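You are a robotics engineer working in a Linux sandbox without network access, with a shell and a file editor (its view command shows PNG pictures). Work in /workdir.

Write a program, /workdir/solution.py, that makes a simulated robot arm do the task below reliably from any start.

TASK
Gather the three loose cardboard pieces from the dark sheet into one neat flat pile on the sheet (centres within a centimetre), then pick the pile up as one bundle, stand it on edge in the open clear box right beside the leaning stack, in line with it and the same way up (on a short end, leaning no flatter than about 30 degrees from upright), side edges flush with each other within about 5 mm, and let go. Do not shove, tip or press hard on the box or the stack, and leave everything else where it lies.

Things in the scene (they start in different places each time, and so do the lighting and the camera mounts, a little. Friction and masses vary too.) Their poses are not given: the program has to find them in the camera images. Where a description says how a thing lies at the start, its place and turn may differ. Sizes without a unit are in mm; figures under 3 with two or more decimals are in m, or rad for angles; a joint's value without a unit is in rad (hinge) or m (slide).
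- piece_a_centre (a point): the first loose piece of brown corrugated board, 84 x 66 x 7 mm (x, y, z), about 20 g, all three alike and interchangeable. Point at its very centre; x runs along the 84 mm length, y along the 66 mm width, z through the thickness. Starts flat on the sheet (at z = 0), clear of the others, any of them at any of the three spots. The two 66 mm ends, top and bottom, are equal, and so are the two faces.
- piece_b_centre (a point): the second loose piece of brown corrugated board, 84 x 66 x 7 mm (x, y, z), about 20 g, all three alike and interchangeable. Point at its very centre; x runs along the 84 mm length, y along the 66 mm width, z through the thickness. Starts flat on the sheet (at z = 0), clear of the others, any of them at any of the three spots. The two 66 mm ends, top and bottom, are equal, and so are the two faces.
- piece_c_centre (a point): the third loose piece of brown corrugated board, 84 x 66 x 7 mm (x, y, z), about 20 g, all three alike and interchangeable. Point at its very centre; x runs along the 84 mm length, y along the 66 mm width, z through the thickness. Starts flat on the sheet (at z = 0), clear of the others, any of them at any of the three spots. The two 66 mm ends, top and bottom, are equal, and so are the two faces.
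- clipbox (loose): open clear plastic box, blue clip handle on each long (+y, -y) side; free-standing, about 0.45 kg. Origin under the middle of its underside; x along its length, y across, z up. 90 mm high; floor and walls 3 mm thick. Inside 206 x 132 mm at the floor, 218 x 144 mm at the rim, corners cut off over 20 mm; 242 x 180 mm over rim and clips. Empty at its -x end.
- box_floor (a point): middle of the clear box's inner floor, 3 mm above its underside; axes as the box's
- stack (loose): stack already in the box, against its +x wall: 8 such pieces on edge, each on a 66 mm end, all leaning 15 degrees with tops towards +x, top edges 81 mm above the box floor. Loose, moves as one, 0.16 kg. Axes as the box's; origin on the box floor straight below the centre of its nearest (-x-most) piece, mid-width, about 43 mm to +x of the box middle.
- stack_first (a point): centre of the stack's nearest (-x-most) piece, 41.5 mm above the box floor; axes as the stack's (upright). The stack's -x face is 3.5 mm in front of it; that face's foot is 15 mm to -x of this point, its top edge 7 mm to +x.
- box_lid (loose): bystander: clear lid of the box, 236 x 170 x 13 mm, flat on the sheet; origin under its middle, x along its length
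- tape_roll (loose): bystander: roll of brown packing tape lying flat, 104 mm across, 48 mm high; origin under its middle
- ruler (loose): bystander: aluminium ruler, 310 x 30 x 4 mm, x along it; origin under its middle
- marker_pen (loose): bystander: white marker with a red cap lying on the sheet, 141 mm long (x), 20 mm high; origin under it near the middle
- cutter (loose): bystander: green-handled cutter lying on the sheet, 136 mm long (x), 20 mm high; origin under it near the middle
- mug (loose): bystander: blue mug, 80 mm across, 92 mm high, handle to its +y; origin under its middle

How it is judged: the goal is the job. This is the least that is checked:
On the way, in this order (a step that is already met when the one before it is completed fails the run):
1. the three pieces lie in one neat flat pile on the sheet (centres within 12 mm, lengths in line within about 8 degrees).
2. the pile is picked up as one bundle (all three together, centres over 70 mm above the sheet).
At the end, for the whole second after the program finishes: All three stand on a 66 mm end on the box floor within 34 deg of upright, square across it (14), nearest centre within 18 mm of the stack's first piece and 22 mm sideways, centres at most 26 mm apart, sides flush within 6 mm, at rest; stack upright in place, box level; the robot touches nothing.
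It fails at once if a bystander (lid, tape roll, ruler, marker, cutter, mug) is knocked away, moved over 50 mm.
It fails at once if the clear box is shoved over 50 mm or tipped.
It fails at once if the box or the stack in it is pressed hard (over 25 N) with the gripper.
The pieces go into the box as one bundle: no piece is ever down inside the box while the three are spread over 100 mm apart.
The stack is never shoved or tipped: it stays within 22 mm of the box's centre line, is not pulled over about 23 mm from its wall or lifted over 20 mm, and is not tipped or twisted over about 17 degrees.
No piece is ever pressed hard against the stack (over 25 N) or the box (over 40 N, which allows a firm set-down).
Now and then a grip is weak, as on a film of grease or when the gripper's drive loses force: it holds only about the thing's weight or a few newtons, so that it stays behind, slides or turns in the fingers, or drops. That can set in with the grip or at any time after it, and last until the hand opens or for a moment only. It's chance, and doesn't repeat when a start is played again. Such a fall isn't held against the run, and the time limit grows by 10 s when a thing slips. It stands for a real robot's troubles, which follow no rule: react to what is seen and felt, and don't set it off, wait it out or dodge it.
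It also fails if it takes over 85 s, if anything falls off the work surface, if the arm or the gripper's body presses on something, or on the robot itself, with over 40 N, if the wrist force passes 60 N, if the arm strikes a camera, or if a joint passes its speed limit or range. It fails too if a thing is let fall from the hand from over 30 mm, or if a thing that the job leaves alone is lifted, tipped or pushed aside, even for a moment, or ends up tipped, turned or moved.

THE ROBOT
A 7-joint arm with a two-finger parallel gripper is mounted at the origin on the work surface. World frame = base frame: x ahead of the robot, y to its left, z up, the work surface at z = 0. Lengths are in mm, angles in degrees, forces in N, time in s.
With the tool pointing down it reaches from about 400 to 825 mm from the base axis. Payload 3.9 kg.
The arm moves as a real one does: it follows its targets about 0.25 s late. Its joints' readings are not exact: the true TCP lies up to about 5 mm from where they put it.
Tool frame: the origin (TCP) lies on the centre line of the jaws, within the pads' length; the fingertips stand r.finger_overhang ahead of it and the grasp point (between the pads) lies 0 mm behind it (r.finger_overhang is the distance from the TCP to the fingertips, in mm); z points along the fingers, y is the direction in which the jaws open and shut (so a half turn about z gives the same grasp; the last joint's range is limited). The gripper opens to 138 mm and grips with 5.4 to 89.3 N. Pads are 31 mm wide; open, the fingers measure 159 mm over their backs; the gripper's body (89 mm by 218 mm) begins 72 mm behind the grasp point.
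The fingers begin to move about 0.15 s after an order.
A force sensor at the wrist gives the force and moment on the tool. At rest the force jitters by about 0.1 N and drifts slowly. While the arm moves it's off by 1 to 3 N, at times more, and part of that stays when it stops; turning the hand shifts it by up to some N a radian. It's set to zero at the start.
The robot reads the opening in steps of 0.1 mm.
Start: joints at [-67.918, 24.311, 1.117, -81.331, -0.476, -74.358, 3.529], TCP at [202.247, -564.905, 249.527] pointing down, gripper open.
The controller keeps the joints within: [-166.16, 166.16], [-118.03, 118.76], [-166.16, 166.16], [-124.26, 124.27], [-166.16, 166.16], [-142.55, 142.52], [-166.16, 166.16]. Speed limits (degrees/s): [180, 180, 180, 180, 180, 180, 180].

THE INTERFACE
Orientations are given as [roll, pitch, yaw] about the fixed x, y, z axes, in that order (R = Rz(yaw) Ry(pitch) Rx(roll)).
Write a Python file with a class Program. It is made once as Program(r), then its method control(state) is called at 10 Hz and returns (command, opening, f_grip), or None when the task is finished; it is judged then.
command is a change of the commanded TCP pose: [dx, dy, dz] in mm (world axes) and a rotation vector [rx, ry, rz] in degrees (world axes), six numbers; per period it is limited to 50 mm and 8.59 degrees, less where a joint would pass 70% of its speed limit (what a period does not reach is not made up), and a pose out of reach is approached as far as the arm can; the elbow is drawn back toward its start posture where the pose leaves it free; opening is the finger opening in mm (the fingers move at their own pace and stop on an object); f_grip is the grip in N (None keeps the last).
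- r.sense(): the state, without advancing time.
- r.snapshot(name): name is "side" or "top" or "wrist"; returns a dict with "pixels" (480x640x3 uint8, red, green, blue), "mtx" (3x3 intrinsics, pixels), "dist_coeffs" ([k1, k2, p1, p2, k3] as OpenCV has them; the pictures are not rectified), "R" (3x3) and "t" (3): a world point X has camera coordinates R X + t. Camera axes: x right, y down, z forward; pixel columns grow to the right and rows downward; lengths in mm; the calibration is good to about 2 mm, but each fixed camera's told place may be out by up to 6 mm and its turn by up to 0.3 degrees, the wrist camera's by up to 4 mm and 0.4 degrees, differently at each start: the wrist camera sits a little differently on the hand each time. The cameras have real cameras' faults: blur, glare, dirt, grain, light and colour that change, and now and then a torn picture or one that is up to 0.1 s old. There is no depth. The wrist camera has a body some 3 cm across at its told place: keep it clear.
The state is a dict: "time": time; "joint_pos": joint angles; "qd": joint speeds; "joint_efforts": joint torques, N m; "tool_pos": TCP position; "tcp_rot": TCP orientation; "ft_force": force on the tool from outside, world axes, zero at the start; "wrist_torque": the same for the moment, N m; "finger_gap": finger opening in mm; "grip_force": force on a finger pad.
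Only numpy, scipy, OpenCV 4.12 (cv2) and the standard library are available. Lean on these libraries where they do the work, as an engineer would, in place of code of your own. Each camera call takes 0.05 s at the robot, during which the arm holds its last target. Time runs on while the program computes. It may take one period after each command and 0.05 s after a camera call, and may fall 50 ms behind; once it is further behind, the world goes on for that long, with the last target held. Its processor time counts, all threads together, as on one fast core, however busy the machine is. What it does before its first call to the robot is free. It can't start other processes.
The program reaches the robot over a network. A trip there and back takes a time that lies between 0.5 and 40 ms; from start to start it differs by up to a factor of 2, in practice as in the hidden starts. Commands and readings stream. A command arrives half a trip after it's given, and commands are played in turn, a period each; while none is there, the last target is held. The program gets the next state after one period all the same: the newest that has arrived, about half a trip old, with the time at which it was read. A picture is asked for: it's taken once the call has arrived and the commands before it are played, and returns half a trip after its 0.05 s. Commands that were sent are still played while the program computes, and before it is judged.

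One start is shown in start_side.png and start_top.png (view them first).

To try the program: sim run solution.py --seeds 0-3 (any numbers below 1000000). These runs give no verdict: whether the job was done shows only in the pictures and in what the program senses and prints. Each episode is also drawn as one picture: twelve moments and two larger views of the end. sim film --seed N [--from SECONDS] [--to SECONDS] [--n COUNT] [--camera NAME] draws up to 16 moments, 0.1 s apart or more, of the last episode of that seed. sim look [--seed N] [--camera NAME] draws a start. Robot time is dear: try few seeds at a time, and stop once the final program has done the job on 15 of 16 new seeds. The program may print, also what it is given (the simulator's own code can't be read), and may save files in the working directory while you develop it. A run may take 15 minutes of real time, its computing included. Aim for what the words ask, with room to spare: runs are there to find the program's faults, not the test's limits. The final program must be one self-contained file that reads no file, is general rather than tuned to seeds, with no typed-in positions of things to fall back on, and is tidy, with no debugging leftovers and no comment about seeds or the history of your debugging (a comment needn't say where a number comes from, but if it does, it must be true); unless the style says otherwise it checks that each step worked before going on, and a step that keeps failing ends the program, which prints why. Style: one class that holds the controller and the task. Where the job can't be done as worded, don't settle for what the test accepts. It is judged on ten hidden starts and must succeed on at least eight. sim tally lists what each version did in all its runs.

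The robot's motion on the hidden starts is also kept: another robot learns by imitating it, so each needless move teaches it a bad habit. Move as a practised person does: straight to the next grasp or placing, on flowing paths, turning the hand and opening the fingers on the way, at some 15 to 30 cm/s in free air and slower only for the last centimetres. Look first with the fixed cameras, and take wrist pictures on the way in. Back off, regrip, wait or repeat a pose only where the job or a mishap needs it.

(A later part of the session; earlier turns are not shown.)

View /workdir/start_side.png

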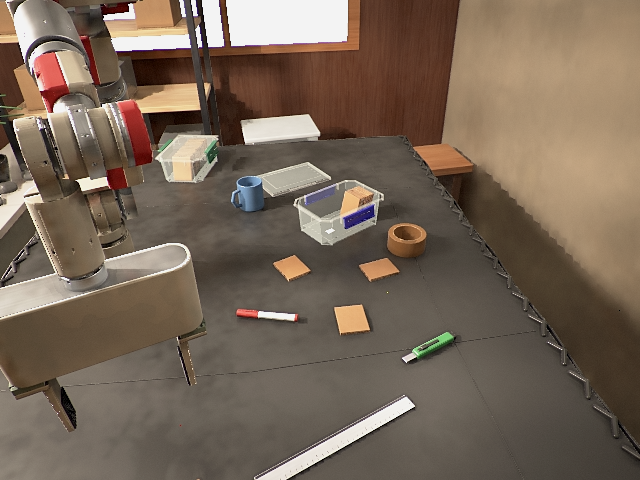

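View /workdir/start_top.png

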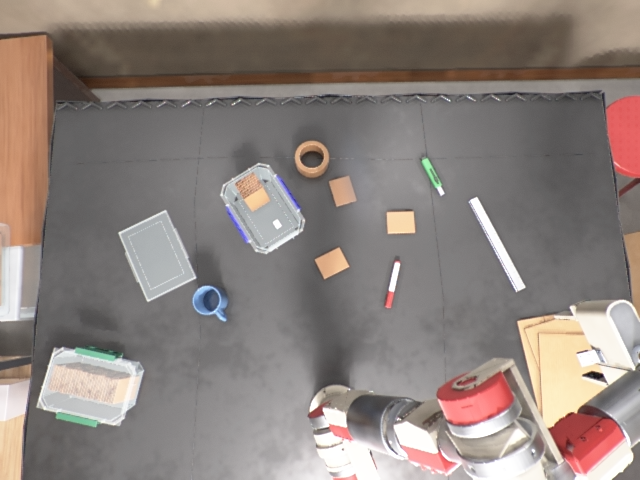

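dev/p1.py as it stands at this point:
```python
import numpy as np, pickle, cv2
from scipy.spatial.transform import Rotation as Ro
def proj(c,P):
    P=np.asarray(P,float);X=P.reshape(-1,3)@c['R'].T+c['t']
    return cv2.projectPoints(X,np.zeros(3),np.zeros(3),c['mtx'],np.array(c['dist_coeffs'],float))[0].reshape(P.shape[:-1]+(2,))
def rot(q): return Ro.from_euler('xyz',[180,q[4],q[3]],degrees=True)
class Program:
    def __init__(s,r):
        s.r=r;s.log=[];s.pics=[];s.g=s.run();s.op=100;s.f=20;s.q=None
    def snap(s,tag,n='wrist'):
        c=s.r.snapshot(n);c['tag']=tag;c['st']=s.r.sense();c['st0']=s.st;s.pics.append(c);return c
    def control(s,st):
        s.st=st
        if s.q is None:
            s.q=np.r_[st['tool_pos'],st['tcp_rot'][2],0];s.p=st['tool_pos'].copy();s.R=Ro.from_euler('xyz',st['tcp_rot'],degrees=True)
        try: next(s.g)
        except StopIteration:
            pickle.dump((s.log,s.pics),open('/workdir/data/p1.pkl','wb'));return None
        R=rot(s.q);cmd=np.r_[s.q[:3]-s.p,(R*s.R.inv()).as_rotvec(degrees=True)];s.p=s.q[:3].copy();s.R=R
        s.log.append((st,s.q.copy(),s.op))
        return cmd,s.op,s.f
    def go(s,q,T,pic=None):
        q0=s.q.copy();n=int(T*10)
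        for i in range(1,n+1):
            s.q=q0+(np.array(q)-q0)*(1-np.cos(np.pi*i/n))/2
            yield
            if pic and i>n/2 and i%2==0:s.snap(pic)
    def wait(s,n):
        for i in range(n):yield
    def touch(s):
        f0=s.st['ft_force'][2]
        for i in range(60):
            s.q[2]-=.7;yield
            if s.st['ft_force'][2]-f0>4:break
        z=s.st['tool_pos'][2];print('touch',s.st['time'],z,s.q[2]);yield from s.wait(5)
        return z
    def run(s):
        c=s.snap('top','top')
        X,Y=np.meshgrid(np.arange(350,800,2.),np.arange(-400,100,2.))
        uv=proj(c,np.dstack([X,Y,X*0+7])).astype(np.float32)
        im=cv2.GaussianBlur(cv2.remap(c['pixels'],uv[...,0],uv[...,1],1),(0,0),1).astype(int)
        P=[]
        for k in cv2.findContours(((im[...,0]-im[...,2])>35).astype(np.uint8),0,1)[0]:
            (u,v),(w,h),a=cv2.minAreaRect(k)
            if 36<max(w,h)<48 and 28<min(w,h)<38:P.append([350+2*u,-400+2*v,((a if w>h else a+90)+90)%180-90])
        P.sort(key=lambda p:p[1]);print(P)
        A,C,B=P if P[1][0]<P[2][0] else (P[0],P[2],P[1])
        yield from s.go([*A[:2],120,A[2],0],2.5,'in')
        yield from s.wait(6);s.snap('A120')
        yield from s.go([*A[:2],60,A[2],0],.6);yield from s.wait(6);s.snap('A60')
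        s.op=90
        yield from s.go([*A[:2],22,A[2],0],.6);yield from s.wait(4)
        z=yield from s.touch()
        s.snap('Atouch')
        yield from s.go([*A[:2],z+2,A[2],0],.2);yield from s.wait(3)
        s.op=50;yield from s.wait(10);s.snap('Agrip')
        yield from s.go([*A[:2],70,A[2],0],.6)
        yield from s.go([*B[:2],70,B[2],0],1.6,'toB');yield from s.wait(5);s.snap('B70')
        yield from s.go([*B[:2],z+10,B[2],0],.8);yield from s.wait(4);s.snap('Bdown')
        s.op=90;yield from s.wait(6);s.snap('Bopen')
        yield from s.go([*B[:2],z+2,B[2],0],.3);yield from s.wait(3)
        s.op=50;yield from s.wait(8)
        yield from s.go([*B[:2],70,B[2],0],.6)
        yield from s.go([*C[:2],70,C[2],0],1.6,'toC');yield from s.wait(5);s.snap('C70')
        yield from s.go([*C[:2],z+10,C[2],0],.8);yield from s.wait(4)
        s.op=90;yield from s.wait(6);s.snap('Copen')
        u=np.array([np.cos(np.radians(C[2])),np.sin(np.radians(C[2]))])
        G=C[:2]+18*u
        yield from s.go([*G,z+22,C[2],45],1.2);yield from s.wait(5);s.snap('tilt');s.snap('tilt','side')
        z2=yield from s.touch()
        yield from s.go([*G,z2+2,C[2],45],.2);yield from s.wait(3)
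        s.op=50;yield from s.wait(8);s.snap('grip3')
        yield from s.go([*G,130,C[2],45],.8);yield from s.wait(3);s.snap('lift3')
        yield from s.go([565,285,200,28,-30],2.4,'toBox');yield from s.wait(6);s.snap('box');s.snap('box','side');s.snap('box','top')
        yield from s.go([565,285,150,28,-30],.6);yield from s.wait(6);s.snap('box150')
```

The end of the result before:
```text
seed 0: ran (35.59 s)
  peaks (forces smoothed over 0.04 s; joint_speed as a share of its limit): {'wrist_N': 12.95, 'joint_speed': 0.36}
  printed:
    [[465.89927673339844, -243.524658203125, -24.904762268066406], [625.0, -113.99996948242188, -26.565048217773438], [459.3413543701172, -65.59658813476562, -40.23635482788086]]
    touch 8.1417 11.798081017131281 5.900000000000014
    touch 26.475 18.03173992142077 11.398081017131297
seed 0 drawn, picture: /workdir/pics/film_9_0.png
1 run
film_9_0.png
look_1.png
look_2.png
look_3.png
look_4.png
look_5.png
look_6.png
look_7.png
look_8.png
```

View /workdir/pics/film_9_0.png

```bash
cd /workdir; python3 -c "
from dev.u import *
L,P=pickle.load(open('data/p1.pkl','rb'))
ims=[]
for c in P:
    im=c['pixels'][...,::-1].copy();cv2.putText(im,c['tag']+' %.1f'%c['st']['time'],(5,25),0,.9,(0,0,255),2);ims.append(im)
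print([c['tag'] for c in P])
t=[c['tag'] for c in P]
sheet([i for i,k in zip(ims,t) if k not in('in','toB','toC','toBox','top')][:9],3,'m.png')
sheet([i for i,k in zip(ims,t) if k not in('in','toB','toC','toBox','top')][9:],3,'m2.png')
sheet([i for i,k in zip(ims,t) if k in('in','toB','toC','toBox')],5,'m3.png')
for st,q,op in L: print('%.2f'%st['time'],q,st['tool_pos']-q[:3],st['ft_force'],op,'%.1f %.1f'%(st['finger_gap'],st['grip_force']))
" > log.txt; sed -n 1,125p log.txt; sed -n 205,260p log.txt
```

View /workdir/m.png

View /workdir/m2.png

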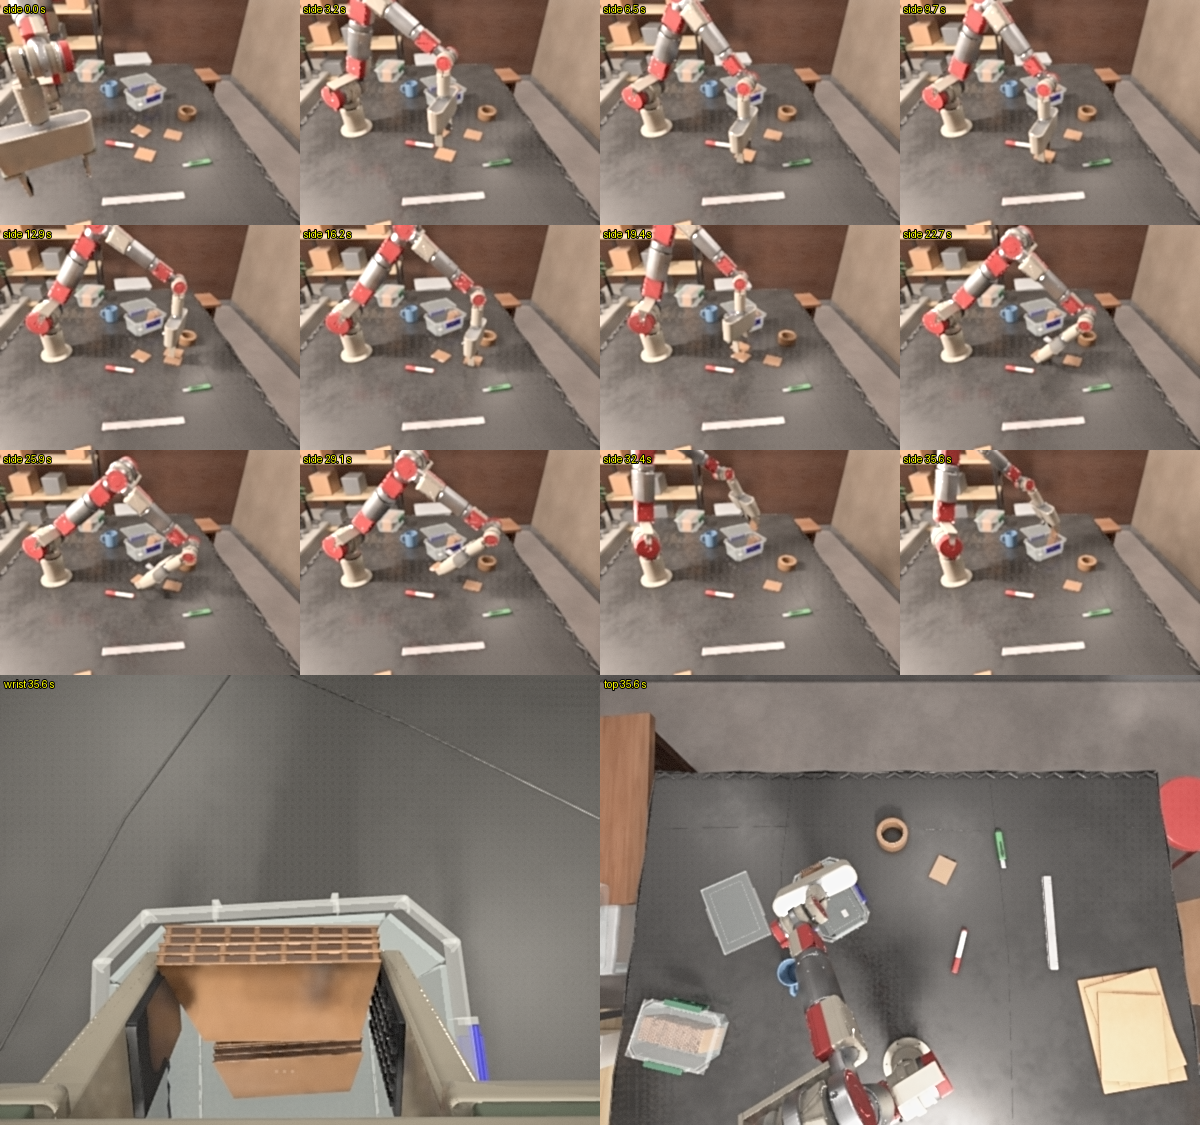

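```text
['top', 'in', 'in', 'in', 'in', 'in', 'in', 'A120', 'A60', 'Atouch', 'Agrip', 'toB', 'toB', 'toB', 'toB', 'B70', 'Bdown', 'Bopen', 'toC', 'toC', 'toC', 'toC', 'C70', 'Copen', 'tilt', 'tilt', 'grip3', 'lift3', 'toBox', 'toBox', 'toBox', 'toBox', 'toBox', 'toBox', 'box', 'box', 'box', 'box150']
0.00 [ 207.2  -559.76  245.24  -69.87    0.  ] [-1.02 -1.25  0.5 ] [0. 0. 0.] 100 137.6 0.0
0.16 [ 210.25 -556.03  243.76  -69.34    0.  ] [-4.07 -5.04  2.04] [-0.07 -0.24 -0.15] 100 137.6 0.0
0.26 [ 215.29 -549.87  241.32  -68.47    0.  ] [ -9.47 -11.37   5.11] [-0.39  0.26 -0.24] 100 133.2 0.0
0.36 [ 222.24 -541.38  237.96  -67.26    0.  ] [-16.74 -21.45  10.31] [-0.11 -0.8   0.7 ] 100 110.5 0.0
0.46 [ 230.97 -530.7   233.73  -65.74    0.  ] [-25.94 -30.24  14.01] [-1.76 -1.09  0.12] 100 101.3 0.0
0.56 [ 241.37 -517.99  228.7   -63.93    0.  ] [-31.51 -37.33  16.89] [-0.33  0.11 -0.38] 100 100.2 0.0
0.66 [ 253.26 -503.46  222.94  -61.87    0.  ] [-38.58 -44.64  19.78] [-0.88 -0.25  0.18] 100 100.1 0.0
0.76 [ 266.45 -487.33  216.56  -59.57    0.  ] [-43.77 -51.13  22.4 ] [-1.99 -1.31  0.64] 100 99.9 0.0
0.86 [ 280.74 -469.86  209.64  -57.09    0.  ] [-47.01 -56.48  24.61] [-0.1  -1.53 -0.03] 100 99.9 0.0
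0.96 [ 295.91 -451.32  202.3   -54.45    0.  ] [-50.4  -61.34  26.6 ] [-1.28 -0.79 -0.18] 100 99.9 0.0
1.06 [ 311.7  -432.02  194.65  -51.71    0.  ] [-53.49 -65.49  28.31] [-0.95  0.18  0.02] 100 99.9 0.0
1.16 [ 327.88 -412.24  186.82  -48.9     0.  ] [-55.83 -68.69  29.64] [-0.57 -0.27  0.03] 100 99.9 0.0
1.26 [ 344.19 -392.3   178.92  -46.06    0.  ] [-57.38 -70.88  30.56] [-1.22 -0.18 -0.02] 100 99.9 0.0
1.36 [ 360.37 -372.52  171.09  -43.25    0.  ] [-58.11 -72.    31.04] [-1.08  1.2  -0.84] 100 99.9 0.0
1.46 [ 376.17 -353.21  163.44  -40.5     0.  ] [-58.01 -72.05  31.1 ] [-0.98 -0.51 -0.7 ] 100 99.9 0.0
1.62 [ 391.33 -334.68  156.1   -37.87    0.  ] [-47.91 -59.7   26.87] [-1.48  0.53  0.24] 100 99.9 0.0
1.72 [ 405.62 -317.21  149.18  -35.38    0.  ] [-46.88 -59.51  27.9 ] [ 0.53  1.47 -0.27] 100 99.9 0.0
1.88 [ 418.81 -301.08  142.79  -33.09    0.  ] [-41.4  -51.38  25.12] [-1.1  -0.32 -0.63] 100 99.9 0.0
1.98 [ 430.7  -286.55  137.04  -31.02    0.  ] [-41.95 -52.54  27.18] [-1.17 -0.42  0.02] 100 99.9 0.0
2.14 [ 441.1  -273.84  132.01  -29.22    0.  ] [-36.54 -45.    23.26] [-2.13  0.41 -0.1 ] 100 99.9 0.0
2.24 [ 449.84 -263.16  127.78  -27.7     0.  ] [-36.22 -44.65  22.02] [-1.67 -1.02  0.21] 100 99.9 0.0
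2.40 [ 456.78 -254.67  124.41  -26.49    0.  ] [-29.41 -35.89  16.82] [-1.72 -0.23 -0.86] 100 99.9 0.0
2.50 [ 461.82 -248.51  121.98  -25.61    0.  ] [-26.2  -31.75  15.3 ] [-1.72  0.06 -0.3 ] 100 99.9 0.0
2.66 [ 464.88 -244.78  120.5   -25.08    0.  ] [-18.53 -22.1   11.12] [-1.51  0.22 -0.33] 100 99.9 0.0
2.76 [ 465.9  -243.52  120.    -24.9     0.  ] [-14.82 -17.55   9.14] [-1.46 -0.01 -0.6 ] 100 99.9 0.0
2.92 [ 465.9  -243.52  120.    -24.9     0.  ] [-8.1  -7.99  5.66] [-1.19  0.09 -0.41] 100 99.9 0.0
3.02 [ 465.9  -243.52  120.    -24.9     0.  ] [-6.08 -4.97  4.32] [-2.01 -0.78  0.08] 100 99.9 0.0
3.12 [ 465.9  -243.52  120.    -24.9     0.  ] [-6.01 -4.28  3.41] [-1.6  -0.54 -0.39] 100 99.9 0.0
3.22 [ 465.9  -243.52  120.    -24.9     0.  ] [-6.46 -3.74  2.72] [-1.94 -0.83  0.12] 100 99.9 0.0
3.32 [ 465.9  -243.52  120.    -24.9     0.  ] [-6.93 -3.08  2.15] [-1.91 -0.88 -0.08] 100 99.9 0.0
3.42 [ 465.9  -243.52  120.    -24.9     0.  ] [-6.85 -2.99  2.49] [-2.47 -0.57 -0.03] 100 99.9 0.0
3.52 [ 465.9  -243.52  115.98  -24.9     0.  ] [-5.38 -3.46  7.09] [-2.11 -0.3  -0.23] 100 99.9 0.0
3.68 [ 465.9  -243.52  105.    -24.9     0.  ] [-4.5  -3.71 18.47] [-2.14 -0.36 -0.1 ] 100 99.9 0.0
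3.78 [ 465.9  -243.52   90.    -24.9     0.  ] [-4.07 -3.88 32.63] [-2.25 -0.75  0.15] 100 99.9 0.0
3.88 [ 465.9  -243.52   75.    -24.9     0.  ] [-3.05 -4.41 44.56] [-1.89 -0.59  0.31] 100 99.9 0.0
3.98 [ 465.9  -243.52   64.02  -24.9     0.  ] [ 0.57 -6.04 48.38] [-2.26 -0.56  1.48] 100 99.9 0.0
4.08 [ 465.9  -243.52   60.    -24.9     0.  ] [ 0.38 -5.62 39.64] [-1.73 -1.12  0.2 ] 100 99.9 0.0
4.18 [ 465.9  -243.52   60.    -24.9     0.  ] [-3.15 -4.27 26.06] [-2.05 -1.32 -0.53] 100 99.9 0.0
4.28 [ 465.9  -243.52   60.    -24.9     0.  ] [-4.05 -3.86 15.47] [-1.96 -0.58 -0.97] 100 99.9 0.0
4.38 [ 465.9  -243.52   60.    -24.9     0.  ] [-3.99 -3.81  9.33] [-2.6  -0.38 -0.69] 100 99.9 0.0
4.48 [ 465.9  -243.52   60.    -24.9     0.  ] [-3.89 -3.88  6.41] [-2.03 -0.31 -0.23] 100 99.9 0.0
4.58 [ 465.9  -243.52   60.    -24.9     0.  ] [-3.82 -3.91  5.09] [-1.86 -0.53 -0.12] 100 99.9 0.0
4.68 [ 465.9  -243.52   60.    -24.9     0.  ] [-3.86 -3.9   4.46] [-2.35 -0.8   0.25] 100 99.9 0.0
4.78 [ 465.9  -243.52   57.45  -24.9     0.  ] [-4.15 -3.76  6.56] [-2.18 -0.62 -0.23] 90 99.9 0.0
4.94 [ 465.9  -243.52   50.5   -24.9     0.  ] [-4.7  -3.51 13.  ] [-2.   -0.39  0.03] 90 99.9 0.0
5.04 [ 465.9  -243.52   41.    -24.9     0.  ] [-4.65 -3.55 21.77] [-2.3  -0.81  0.12] 90 95.7 0.0
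5.14 [ 465.9  -243.52   31.5   -24.9     0.  ] [-3.7  -4.   28.99] [-2.73 -0.82 -0.55] 90 90.6 0.0
5.24 [ 465.9  -243.52   24.55  -24.9     0.  ] [-1.87 -4.77 30.89] [-1.61 -1.03  0.34] 90 90.1 0.0
5.34 [ 465.9  -243.52   22.    -24.9     0.  ] [-1.75 -4.73 25.65] [-1.88 -0.56  0.3 ] 90 90.0 0.0
5.44 [ 465.9  -243.52   22.    -24.9     0.  ] [-2.83 -4.28 17.42] [-2.32 -0.66  0.01] 90 90.0 0.0
5.54 [ 465.9  -243.52   22.    -24.9     0.  ] [-3.35 -4.06 10.96] [-2.01 -0.58 -0.34] 90 90.0 0.0
5.64 [ 465.9  -243.52   22.    -24.9     0.  ] [-3.59 -3.97  7.14] [-2.33 -0.47 -0.46] 90 90.0 0.0
5.74 [ 465.9  -243.52   22.    -24.9     0.  ] [-3.64 -3.98  5.35] [-1.64 -0.67  0.11] 90 90.0 0.0
5.84 [ 465.9  -243.52   21.3   -24.9     0.  ] [-3.68 -3.97  5.26] [-1.67 -0.6  -0.15] 90 90.0 0.0
5.94 [ 465.9  -243.52   20.6   -24.9     0.  ] [-3.9  -3.87  5.52] [-1.83 -0.54 -0.21] 90 90.0 0.0
6.04 [ 465.9  -243.52   19.9   -24.9     0.  ] [-4.12 -3.78  5.78] [-1.85 -0.54  0.  ] 90 90.0 0.0
6.14 [ 465.9  -243.52   19.2   -24.9     0.  ] [-4.28 -3.71  5.9 ] [-2.03 -0.38 -0.11] 90 90.0 0.0
6.24 [ 465.9  -243.52   18.5   -24.9     0.  ] [-4.39 -3.66  5.92] [-2.11 -0.35 -0.27] 90 90.0 0.0
6.34 [ 465.9  -243.52   17.8   -24.9     0.  ] [-4.47 -3.62  5.92] [-1.85 -0.44 -0.17] 90 90.0 0.0
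6.44 [ 465.9  -243.52   17.1   -24.9     0.  ] [-4.52 -3.6   5.9 ] [-2.05 -0.38 -0.17] 90 90.0 0.0
6.54 [ 465.9  -243.52   16.4   -24.9     0.  ] [-4.56 -3.59  5.89] [-2.12 -0.57  0.05] 90 90.0 0.0
6.64 [ 465.9  -243.52   15.7   -24.9     0.  ] [-4.58 -3.58  5.89] [-1.94 -0.56  0.16] 90 90.0 0.0
6.74 [ 465.9  -243.52   15.    -24.9     0.  ] [-4.59 -3.57  5.88] [-2.1  -0.29 -0.04] 90 90.0 0.0
6.84 [ 465.9  -243.52   14.3   -24.9     0.  ] [-4.6  -3.57  5.89] [-2.17 -0.37 -0.18] 90 90.0 0.0
6.94 [ 465.9  -243.52   13.6   -24.9     0.  ] [-4.6  -3.57  5.89] [-2.14 -0.3   0.04] 90 90.0 0.0
7.04 [ 465.9  -243.52   12.9   -24.9     0.  ] [-4.59 -3.58  5.89] [-2.14 -0.45 -0.01] 90 90.0 0.0
7.14 [ 465.9  -243.52   12.2   -24.9     0.  ] [-4.57 -3.59  5.9 ] [-2.11 -0.32  0.3 ] 90 90.0 0.0
7.24 [ 465.9  -243.52   11.5   -24.9     0.  ] [-4.54 -3.6   5.92] [-1.76 -0.21 -0.28] 90 90.0 0.0
7.34 [ 465.9  -243.52   10.8   -24.9     0.  ] [-4.52 -3.61  5.93] [-1.8  -0.74 -0.15] 90 90.0 0.0
7.44 [ 465.9  -243.52   10.1   -24.9     0.  ] [-4.48 -3.63  5.95] [-2.08 -0.53 -0.25] 90 90.0 0.0
7.54 [ 465.9  -243.52    9.4   -24.9     0.  ] [-4.44 -3.64  5.96] [-1.67 -0.04 -0.03] 90 90.0 0.0
7.64 [ 465.9  -243.52    8.7   -24.9     0.  ] [-4.4  -3.66  5.98] [-1.72 -0.33 -0.12] 90 90.0 0.0
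7.74 [ 465.9  -243.52    8.    -24.9     0.  ] [-4.35 -3.69  6.01] [-1.85 -0.22 -0.13] 90 90.0 0.0
7.84 [ 465.9  -243.52    7.3   -24.9     0.  ] [-4.29 -3.71  6.03] [-1.71 -0.39  0.01] 90 90.0 0.0
7.94 [ 465.9  -243.52    6.6   -24.9     0.  ] [-4.23 -3.74  6.06] [-1.87 -0.3   0.  ] 90 90.0 0.0
8.04 [ 465.9  -243.52    5.9   -24.9     0.  ] [-4.17 -3.77  6.09] [-1.99 -0.27 -0.06] 90 90.0 0.0
8.14 [ 465.9  -243.52    5.9   -24.9     0.  ] [-4.17 -3.77  5.9 ] [-1.91 -0.4   6.31] 90 90.0 3.4
8.24 [ 465.9  -243.52    5.9   -24.9     0.  ] [-4.2  -3.77  5.86] [-1.84 -0.26 10.01] 90 90.0 4.9
8.34 [ 465.9  -243.52    5.9   -24.9     0.  ] [-4.21 -3.76  5.83] [-1.9  -0.21 12.65] 90 90.0 6.2
8.44 [ 465.9  -243.52    5.9   -24.9     0.  ] [-4.15 -3.78  5.83] [-2.2  -0.18 11.99] 90 90.0 6.0
8.54 [ 465.9  -243.52    5.9   -24.9     0.  ] [-4.14 -3.79  5.83] [-2.11 -0.04 12.84] 90 90.0 6.3
8.64 [ 465.9  -243.52    9.85  -24.9     0.  ] [-4.13 -3.79  1.88] [-2.42 -0.1  12.91] 90 90.0 6.4
8.81 [ 465.9  -243.52   13.8   -24.9     0.  ] [-4.12 -3.8  -2.07] [-2.29 -0.12 12.72] 90 90.0 6.3
8.91 [ 465.9  -243.52   13.8   -24.9     0.  ] [-4.07 -3.81 -2.05] [-2.47 -0.14 10.93] 90 90.0 5.4
9.01 [ 465.9  -243.52   13.8   -24.9     0.  ] [-4.29 -3.72 -2.  ] [-1.89 -0.52  6.12] 90 90.0 3.0
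9.11 [ 465.9  -243.52   13.8   -24.9     0.  ] [-4.26 -3.74 -1.97] [-2.07 -0.76  3.4 ] 90 90.0 1.7
9.21 [ 465.9  -243.52   13.8   -24.9     0.  ] [-5.28 -3.27 -1.7 ] [-2.59 -0.91 -0.6 ] 50 90.0 0.0
9.31 [ 465.9  -243.52   13.8   -24.9     0.  ] [-6.37 -2.83 -0.25] [-2.23 -0.75  0.07] 50 90.0 0.0
9.41 [ 465.9  -243.52   13.8   -24.9     0.  ] [-5.51 -3.21  1.42] [-2.29 -0.58  0.26] 50 85.6 0.0
9.51 [ 465.9  -243.52   13.8   -24.9     0.  ] [-4.49 -3.62  2.61] [-1.75 -0.47 -0.38] 50 65.1 20.1
9.61 [ 465.9  -243.52   13.8   -24.9     0.  ] [-4.26 -3.75  3.18] [-1.84 -0.76 -0.18] 50 64.2 24.3
9.71 [ 465.9  -243.52   13.8   -24.9     0.  ] [-4.06 -3.82  3.52] [-2.05 -0.73 -0.46] 50 64.2 24.2
9.81 [ 465.9  -243.52   13.8   -24.9     0.  ] [-3.96 -3.87  3.68] [-2.11 -0.94 -0.26] 50 64.2 24.2
9.91 [ 465.9  -243.52   13.8   -24.9     0.  ] [-3.91 -3.89  3.76] [-2.13 -0.88 -0.26] 50 64.2 24.2
10.01 [ 465.9  -243.52   13.8   -24.9     0.  ] [-3.97 -3.86  3.84] [-2.19 -0.81 -0.25] 50 64.2 24.2
10.11 [ 465.9  -243.52   13.8   -24.9     0.  ] [-3.96 -3.87  3.9 ] [-2.29 -0.68 -0.13] 50 64.2 24.2
10.21 [ 465.9  -243.52   17.56  -24.9     0.  ] [-3.91 -3.89  0.2 ] [-2.05 -0.64 -0.34] 50 64.2 24.2
10.37 [ 465.9  -243.52   27.85  -24.9     0.  ] [-3.85 -3.91 -9.99] [-2.23 -0.74 -0.15] 50 64.2 24.2
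10.47 [ 465.9  -243.52   41.9   -24.9     0.  ] [ -4.16  -3.76 -23.55] [-1.63 -0.25 -0.84] 50 64.2 24.2
10.57 [ 465.9  -243.52   55.95  -24.9     0.  ] [ -4.38  -3.67 -33.75] [-2.01 -0.91 -0.9 ] 50 64.2 24.2
10.67 [ 465.9  -243.52   66.24  -24.9     0.  ] [ -4.15  -3.72 -35.82] [-1.46 -0.86 -0.08] 50 64.2 24.2
10.77 [ 465.9  -243.52   70.    -24.9     0.  ] [ -3.74  -3.76 -28.2 ] [-2.57 -0.83 -0.12] 50 64.2 24.2
10.87 [ 467.43 -242.28   70.    -24.92    0.  ] [ -4.89  -4.98 -16.22] [-2.57 -1.01 -0.09] 50 64.2 24.2
10.97 [ 471.95 -238.59   70.    -24.97    0.  ] [-9.25 -8.57 -6.65] [-1.74 -0.42  0.12] 50 64.2 24.2
11.07 [ 479.31 -232.61   70.    -25.04    0.  ] [-16.52 -14.3   -1.04] [-2.03 -0.58 -0.16] 50 64.2 24.2
11.17 [ 489.2  -224.56   70.    -25.15    0.  ] [-25.4  -21.59   1.52] [-2.81 -0.47 -0.44] 50 64.2 24.2
11.27 [ 501.25 -214.74   70.    -25.27    0.  ] [-35.05 -30.5    3.28] [-2.62 -0.52 -0.38] 50 64.2 24.2
11.37 [ 515.01 -203.55   70.    -25.42    0.  ] [-44.63 -39.92   6.14] [-3.91 -2.77 -0.08] 50 64.2 24.2
11.47 [ 529.93 -191.4    70.    -25.57    0.  ] [-48.21 -43.44   7.13] [-2.16 -1.03 -1.37] 50 64.2 24.2
11.57 [ 545.45 -178.76   70.    -25.73    0.  ] [-52.5  -46.12   6.41] [-2.67 -0.93 -0.45] 50 64.2 24.2
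11.67 [ 560.97 -166.13   70.    -25.9     0.  ] [-55.13 -46.88   5.36] [-2.3  -1.15 -0.04] 50 64.2 24.2
11.77 [ 575.89 -153.98   70.    -26.05    0.  ] [-55.78 -47.17   5.03] [-2.3  -1.17 -0.3 ] 50 64.2 24.2
11.87 [ 589.65 -142.78   70.    -26.2     0.  ] [-54.65 -46.19   4.92] [-3.07 -0.87 -0.32] 50 64.2 24.2
12.03 [ 601.7  -132.97   70.    -26.32    0.  ] [-42.72 -36.73   4.68] [-1.74 -1.06 -0.83] 50 64.2 24.2
12.12 [ 611.59 -124.91   70.    -26.43    0.  ] [-39.96 -32.77   4.59] [-1.58 -0.98 -0.27] 50 64.2 24.2
12.28 [ 618.94 -118.93   70.    -26.5     0.  ] [-30.56 -23.89   3.95] [-1.35 -0.08 -0.42] 50 64.2 24.2
12.38 [ 623.47 -115.24   70.    -26.55    0.  ] [-27.74 -22.8    3.87] [-2.48 -0.33 -0.57] 50 64.2 24.2
12.54 [ 625.   -114.     70.    -26.57    0.  ] [-17.28 -15.28   3.75] [-1.53 -0.11 -0.11] 50 64.2 24.2
12.64 [ 625.   -114.     70.    -26.57    0.  ] [-12.16 -10.32   3.69] [-2.01  0.09 -0.06] 50 64.2 24.2
12.81 [ 625.   -114.     70.    -26.57    0.  ] [-6.64 -6.22  3.74] [-1.55  0.18 -0.3 ] 50 64.2 24.2
12.91 [ 625.   -114.     70.    -26.57    0.  ] [-5.26 -5.13  3.76] [-1.94 -0.71 -0.34] 50 64.2 24.2
13.01 [ 625.   -114.     70.    -26.57    0.  ] [-4.61 -4.65  3.79] [-1.65 -0.87 -0.11] 50 64.2 24.2
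13.11 [ 625.   -114.     70.    -26.57    0.  ] [-4.29 -4.37  3.81] [-1.79 -0.46 -0.28] 50 64.2 24.2
13.21 [ 625.   -114.     68.17  -26.57    0.  ] [-4.13 -4.21  5.65] [-1.85 -0.66 -0.15] 50 64.2 24.2
21.76 [462.78 -68.5   24.8  -40.24  11.25] [-11.11   1.44  -0.81] [-1.54  1.52 -0.04] 90 90.0 0.0
21.86 [464.43 -69.91  26.25 -40.24  16.68] [-13.28   1.51  -1.89] [-1.78 -0.6   0.45] 90 90.0 0.0
21.96 [466.21 -71.41  27.8  -40.24  22.5 ] [-11.09   1.69  -3.01] [-0.67  0.67  0.09] 90 90.0 0.0
22.06 [467.99 -72.91  29.35 -40.24  28.32] [-12.02   2.12  -4.16] [-1.84 -0.07  0.43] 90 90.0 0.0
22.16 [469.65 -74.32  30.8  -40.24  33.75] [-11.75   2.29  -4.91] [-2.05  0.21  0.07] 90 90.0 0.0
22.26 [471.07 -75.52  32.04 -40.24  38.41] [-11.18   2.31  -5.24] [-1.74 -0.29  1.17] 90 90.0 0.0
22.36 [472.16 -76.44  32.99 -40.24  41.99] [-10.24   2.02  -5.08] [-1.62  0.6   0.97] 90 90.0 0.0
22.46 [472.85 -77.03  33.59 -40.24  44.23] [-9.09  1.15 -4.45] [-1.34  0.32  1.07] 90 90.0 0.0
22.56 [473.08 -77.22  33.8  -40.24  45.  ] [-8.04 -1.35 -3.48] [-0.88 -0.32  1.35] 90 90.0 0.0
22.66 [473.08 -77.22  33.8  -40.24  45.  ] [-7.95 -7.07 -2.73] [-1.42 -1.23  1.38] 90 90.0 0.0
22.76 [473.08 -77.22  33.8  -40.24  45.  ] [ -8.28 -11.2   -2.  ] [-1.91 -1.06  1.96] 90 90.0 0.0
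22.86 [473.08 -77.22  33.8  -40.24  45.  ] [ -7.6  -10.91  -1.03] [-0.62 -0.27  0.86] 90 90.0 0.0
22.96 [473.08 -77.22  33.8  -40.24  45.  ] [-6.25 -8.5   0.95] [-1.55 -0.57  1.24] 90 90.0 0.0
23.06 [473.08 -77.22  33.8  -40.24  45.  ] [-4.63 -5.08  2.34] [-1.55 -1.04  1.91] 90 90.0 0.0
23.16 [473.08 -77.22  33.1  -40.24  45.  ] [-3.85 -2.74  3.82] [-1.38  0.07  1.57] 90 90.0 0.0
23.38 [473.08 -77.22  32.4  -40.24  45.  ] [-3.17  0.18  5.09] [-1.18 -0.34  1.38] 90 90.0 0.0
23.48 [473.08 -77.22  31.7  -40.24  45.  ] [-3.32 -0.92  5.71] [-1.1  -0.68  1.58] 90 90.0 0.0
23.57 [473.08 -77.22  31.   -40.24  45.  ] [-3.67 -2.64  6.14] [-0.83 -0.72  1.48] 90 90.0 0.0
23.68 [473.08 -77.22  30.3  -40.24  45.  ] [-4.   -4.08  6.49] [-1.8  -0.76  1.67] 90 90.0 0.0
23.77 [473.08 -77.22  29.6  -40.24  45.  ] [-4.36 -5.4   6.78] [-1.08 -0.35  1.75] 90 90.0 0.0
23.88 [473.08 -77.22  28.9  -40.24  45.  ] [-4.64 -6.33  7.07] [-1.19 -0.48  2.22] 90 90.0 0.0
23.98 [473.08 -77.22  28.2  -40.24  45.  ] [-4.27 -7.04  6.83] [-1.17 -0.6   1.34] 90 90.0 0.0
24.07 [473.08 -77.22  27.5  -40.24  45.  ] [-3.78 -6.62  6.68] [-0.87 -0.21  0.76] 90 90.0 0.0
24.18 [473.08 -77.22  26.8  -40.24  45.  ] [-3.3  -5.87  6.59] [-1.02 -0.42  1.62] 90 90.0 0.0
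24.27 [473.08 -77.22  26.1  -40.24  45.  ] [-2.92 -5.23  6.55] [-0.83 -0.58  1.59] 90 90.0 0.0
24.38 [473.08 -77.22  25.4  -40.24  45.  ] [-2.61 -4.76  6.53] [-1.04 -0.55  1.68] 90 90.0 0.0
24.48 [473.08 -77.22  24.7  -40.24  45.  ] [-2.36 -4.51  6.52] [-1.44 -0.62  1.68] 90 90.0 0.0
24.57 [473.08 -77.22  24.   -40.24  45.  ] [-2.15 -4.32  6.51] [-0.64 -0.49  1.92] 90 90.0 0.0
24.68 [473.08 -77.22  23.3  -40.24  45.  ] [-3.01 -3.74  6.36] [-1.27 -0.28  1.73] 90 90.0 0.0
24.77 [473.08 -77.22  22.6  -40.24  45.  ] [-3.33 -3.38  6.29] [-1.54 -0.31  1.69] 90 90.0 0.0
24.88 [473.08 -77.22  21.9  -40.24  45.  ] [-3.5  -3.06  6.25] [-1.36 -0.35  1.57] 90 90.0 0.0
24.98 [473.08 -77.22  21.2  -40.24  45.  ] [-3.6  -2.92  6.23] [-1.   -0.61  1.51] 90 90.0 0.0
25.07 [473.08 -77.22  20.5  -40.24  45.  ] [-3.7  -3.14  6.22] [-0.98 -0.55  1.48] 90 90.0 0.0
25.18 [473.08 -77.22  19.8  -40.24  45.  ] [-3.81 -3.5   6.2 ] [-1.16 -0.66  1.47] 90 90.0 0.0
25.27 [473.08 -77.22  19.1  -40.24  45.  ] [-3.87 -3.71  6.2 ] [-1.15 -0.57  1.68] 90 90.0 0.0
25.38 [473.08 -77.22  18.4  -40.24  45.  ] [-3.9  -3.84  6.2 ] [-1.04 -0.54  1.66] 90 90.0 0.0
25.48 [473.08 -77.22  17.7  -40.24  45.  ] [-3.92 -3.91  6.2 ] [-0.9  -0.32  1.5 ] 90 90.0 0.0
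25.57 [473.08 -77.22  17.   -40.24  45.  ] [-3.93 -3.93  6.2 ] [-1.02 -0.58  1.71] 90 90.0 0.0
25.68 [473.08 -77.22  16.3  -40.24  45.  ] [-3.93 -3.93  6.2 ] [-1.11 -0.47  1.79] 90 90.0 0.0
25.77 [473.08 -77.22  15.6  -40.24  45.  ] [-3.93 -3.92  6.2 ] [-1.12 -0.3   2.02] 90 90.0 0.0
25.88 [473.08 -77.22  14.9  -40.24  45.  ] [-3.92 -3.91  6.2 ] [-1.26 -0.32  1.94] 90 90.0 0.0
25.98 [473.08 -77.22  14.2  -40.24  45.  ] [-3.92 -3.9   6.2 ] [-1.36 -0.54  2.01] 90 90.0 0.0
26.07 [473.08 -77.22  13.5  -40.24  45.  ] [-3.92 -3.89  6.2 ] [-0.93 -0.54  1.92] 90 90.0 0.0
26.18 [473.08 -77.22  12.8  -40.24  45.  ] [-3.92 -3.89  6.2 ] [-1.06 -0.52  1.52] 90 90.0 0.0
26.27 [473.08 -77.22  12.1  -40.24  45.  ] [-3.93 -3.89  6.28] [-1.19 -0.98  2.63] 90 90.0 0.5
26.38 [473.08 -77.22  11.4  -40.24  45.  ] [-3.86 -4.08  6.72] [ 0.   -1.09  4.55] 90 90.0 1.7
26.48 [473.08 -77.22  11.4  -40.24  45.  ] [-3.87 -4.04  6.63] [-0.22 -1.78  8.01] 90 90.0 3.2
26.57 [473.08 -77.22  11.4  -40.24  45.  ] [-3.88 -4.04  6.57] [ 0.62 -2.13 10.82] 90 90.0 4.6
26.68 [473.08 -77.22  11.4  -40.24  45.  ] [-3.88 -4.05  6.53] [ 0.83 -2.29 12.37] 90 90.0 5.4
26.77 [473.08 -77.22  11.4  -40.24  45.  ] [-3.88 -4.05  6.52] [ 0.81 -2.27 12.95] 90 90.0 5.8
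26.88 [473.08 -77.22  11.4  -40.24  45.  ] [-3.88 -4.05  6.52] [ 0.81 -2.41 13.38] 90 90.0 5.9
26.98 [473.08 -77.22  15.71 -40.24  45.  ] [-3.88 -4.05  2.2 ] [ 0.6  -2.32 13.35] 90 90.0 5.9
27.07 [473.08 -77.22  20.03 -40.24  45.  ] [-3.87 -4.05 -2.12] [ 0.49 -2.34 13.28] 90 90.0 5.9
27.18 [473.08 -77.22  20.03 -40.24  45.  ] [-3.87 -4.05 -2.12] [ 0.53 -2.41 13.27] 90 90.0 5.9
27.27 [473.08 -77.22  20.03 -40.24  45.  ] [-3.88 -4.04 -2.08] [ 1.35 -2.64 11.87] 90 90.0 5.2
27.38 [473.08 -77.22  20.03 -40.24  45.  ] [-3.91 -4.02 -2.04] [ 1.96 -2.8   9.9 ] 90 90.0 4.2
```

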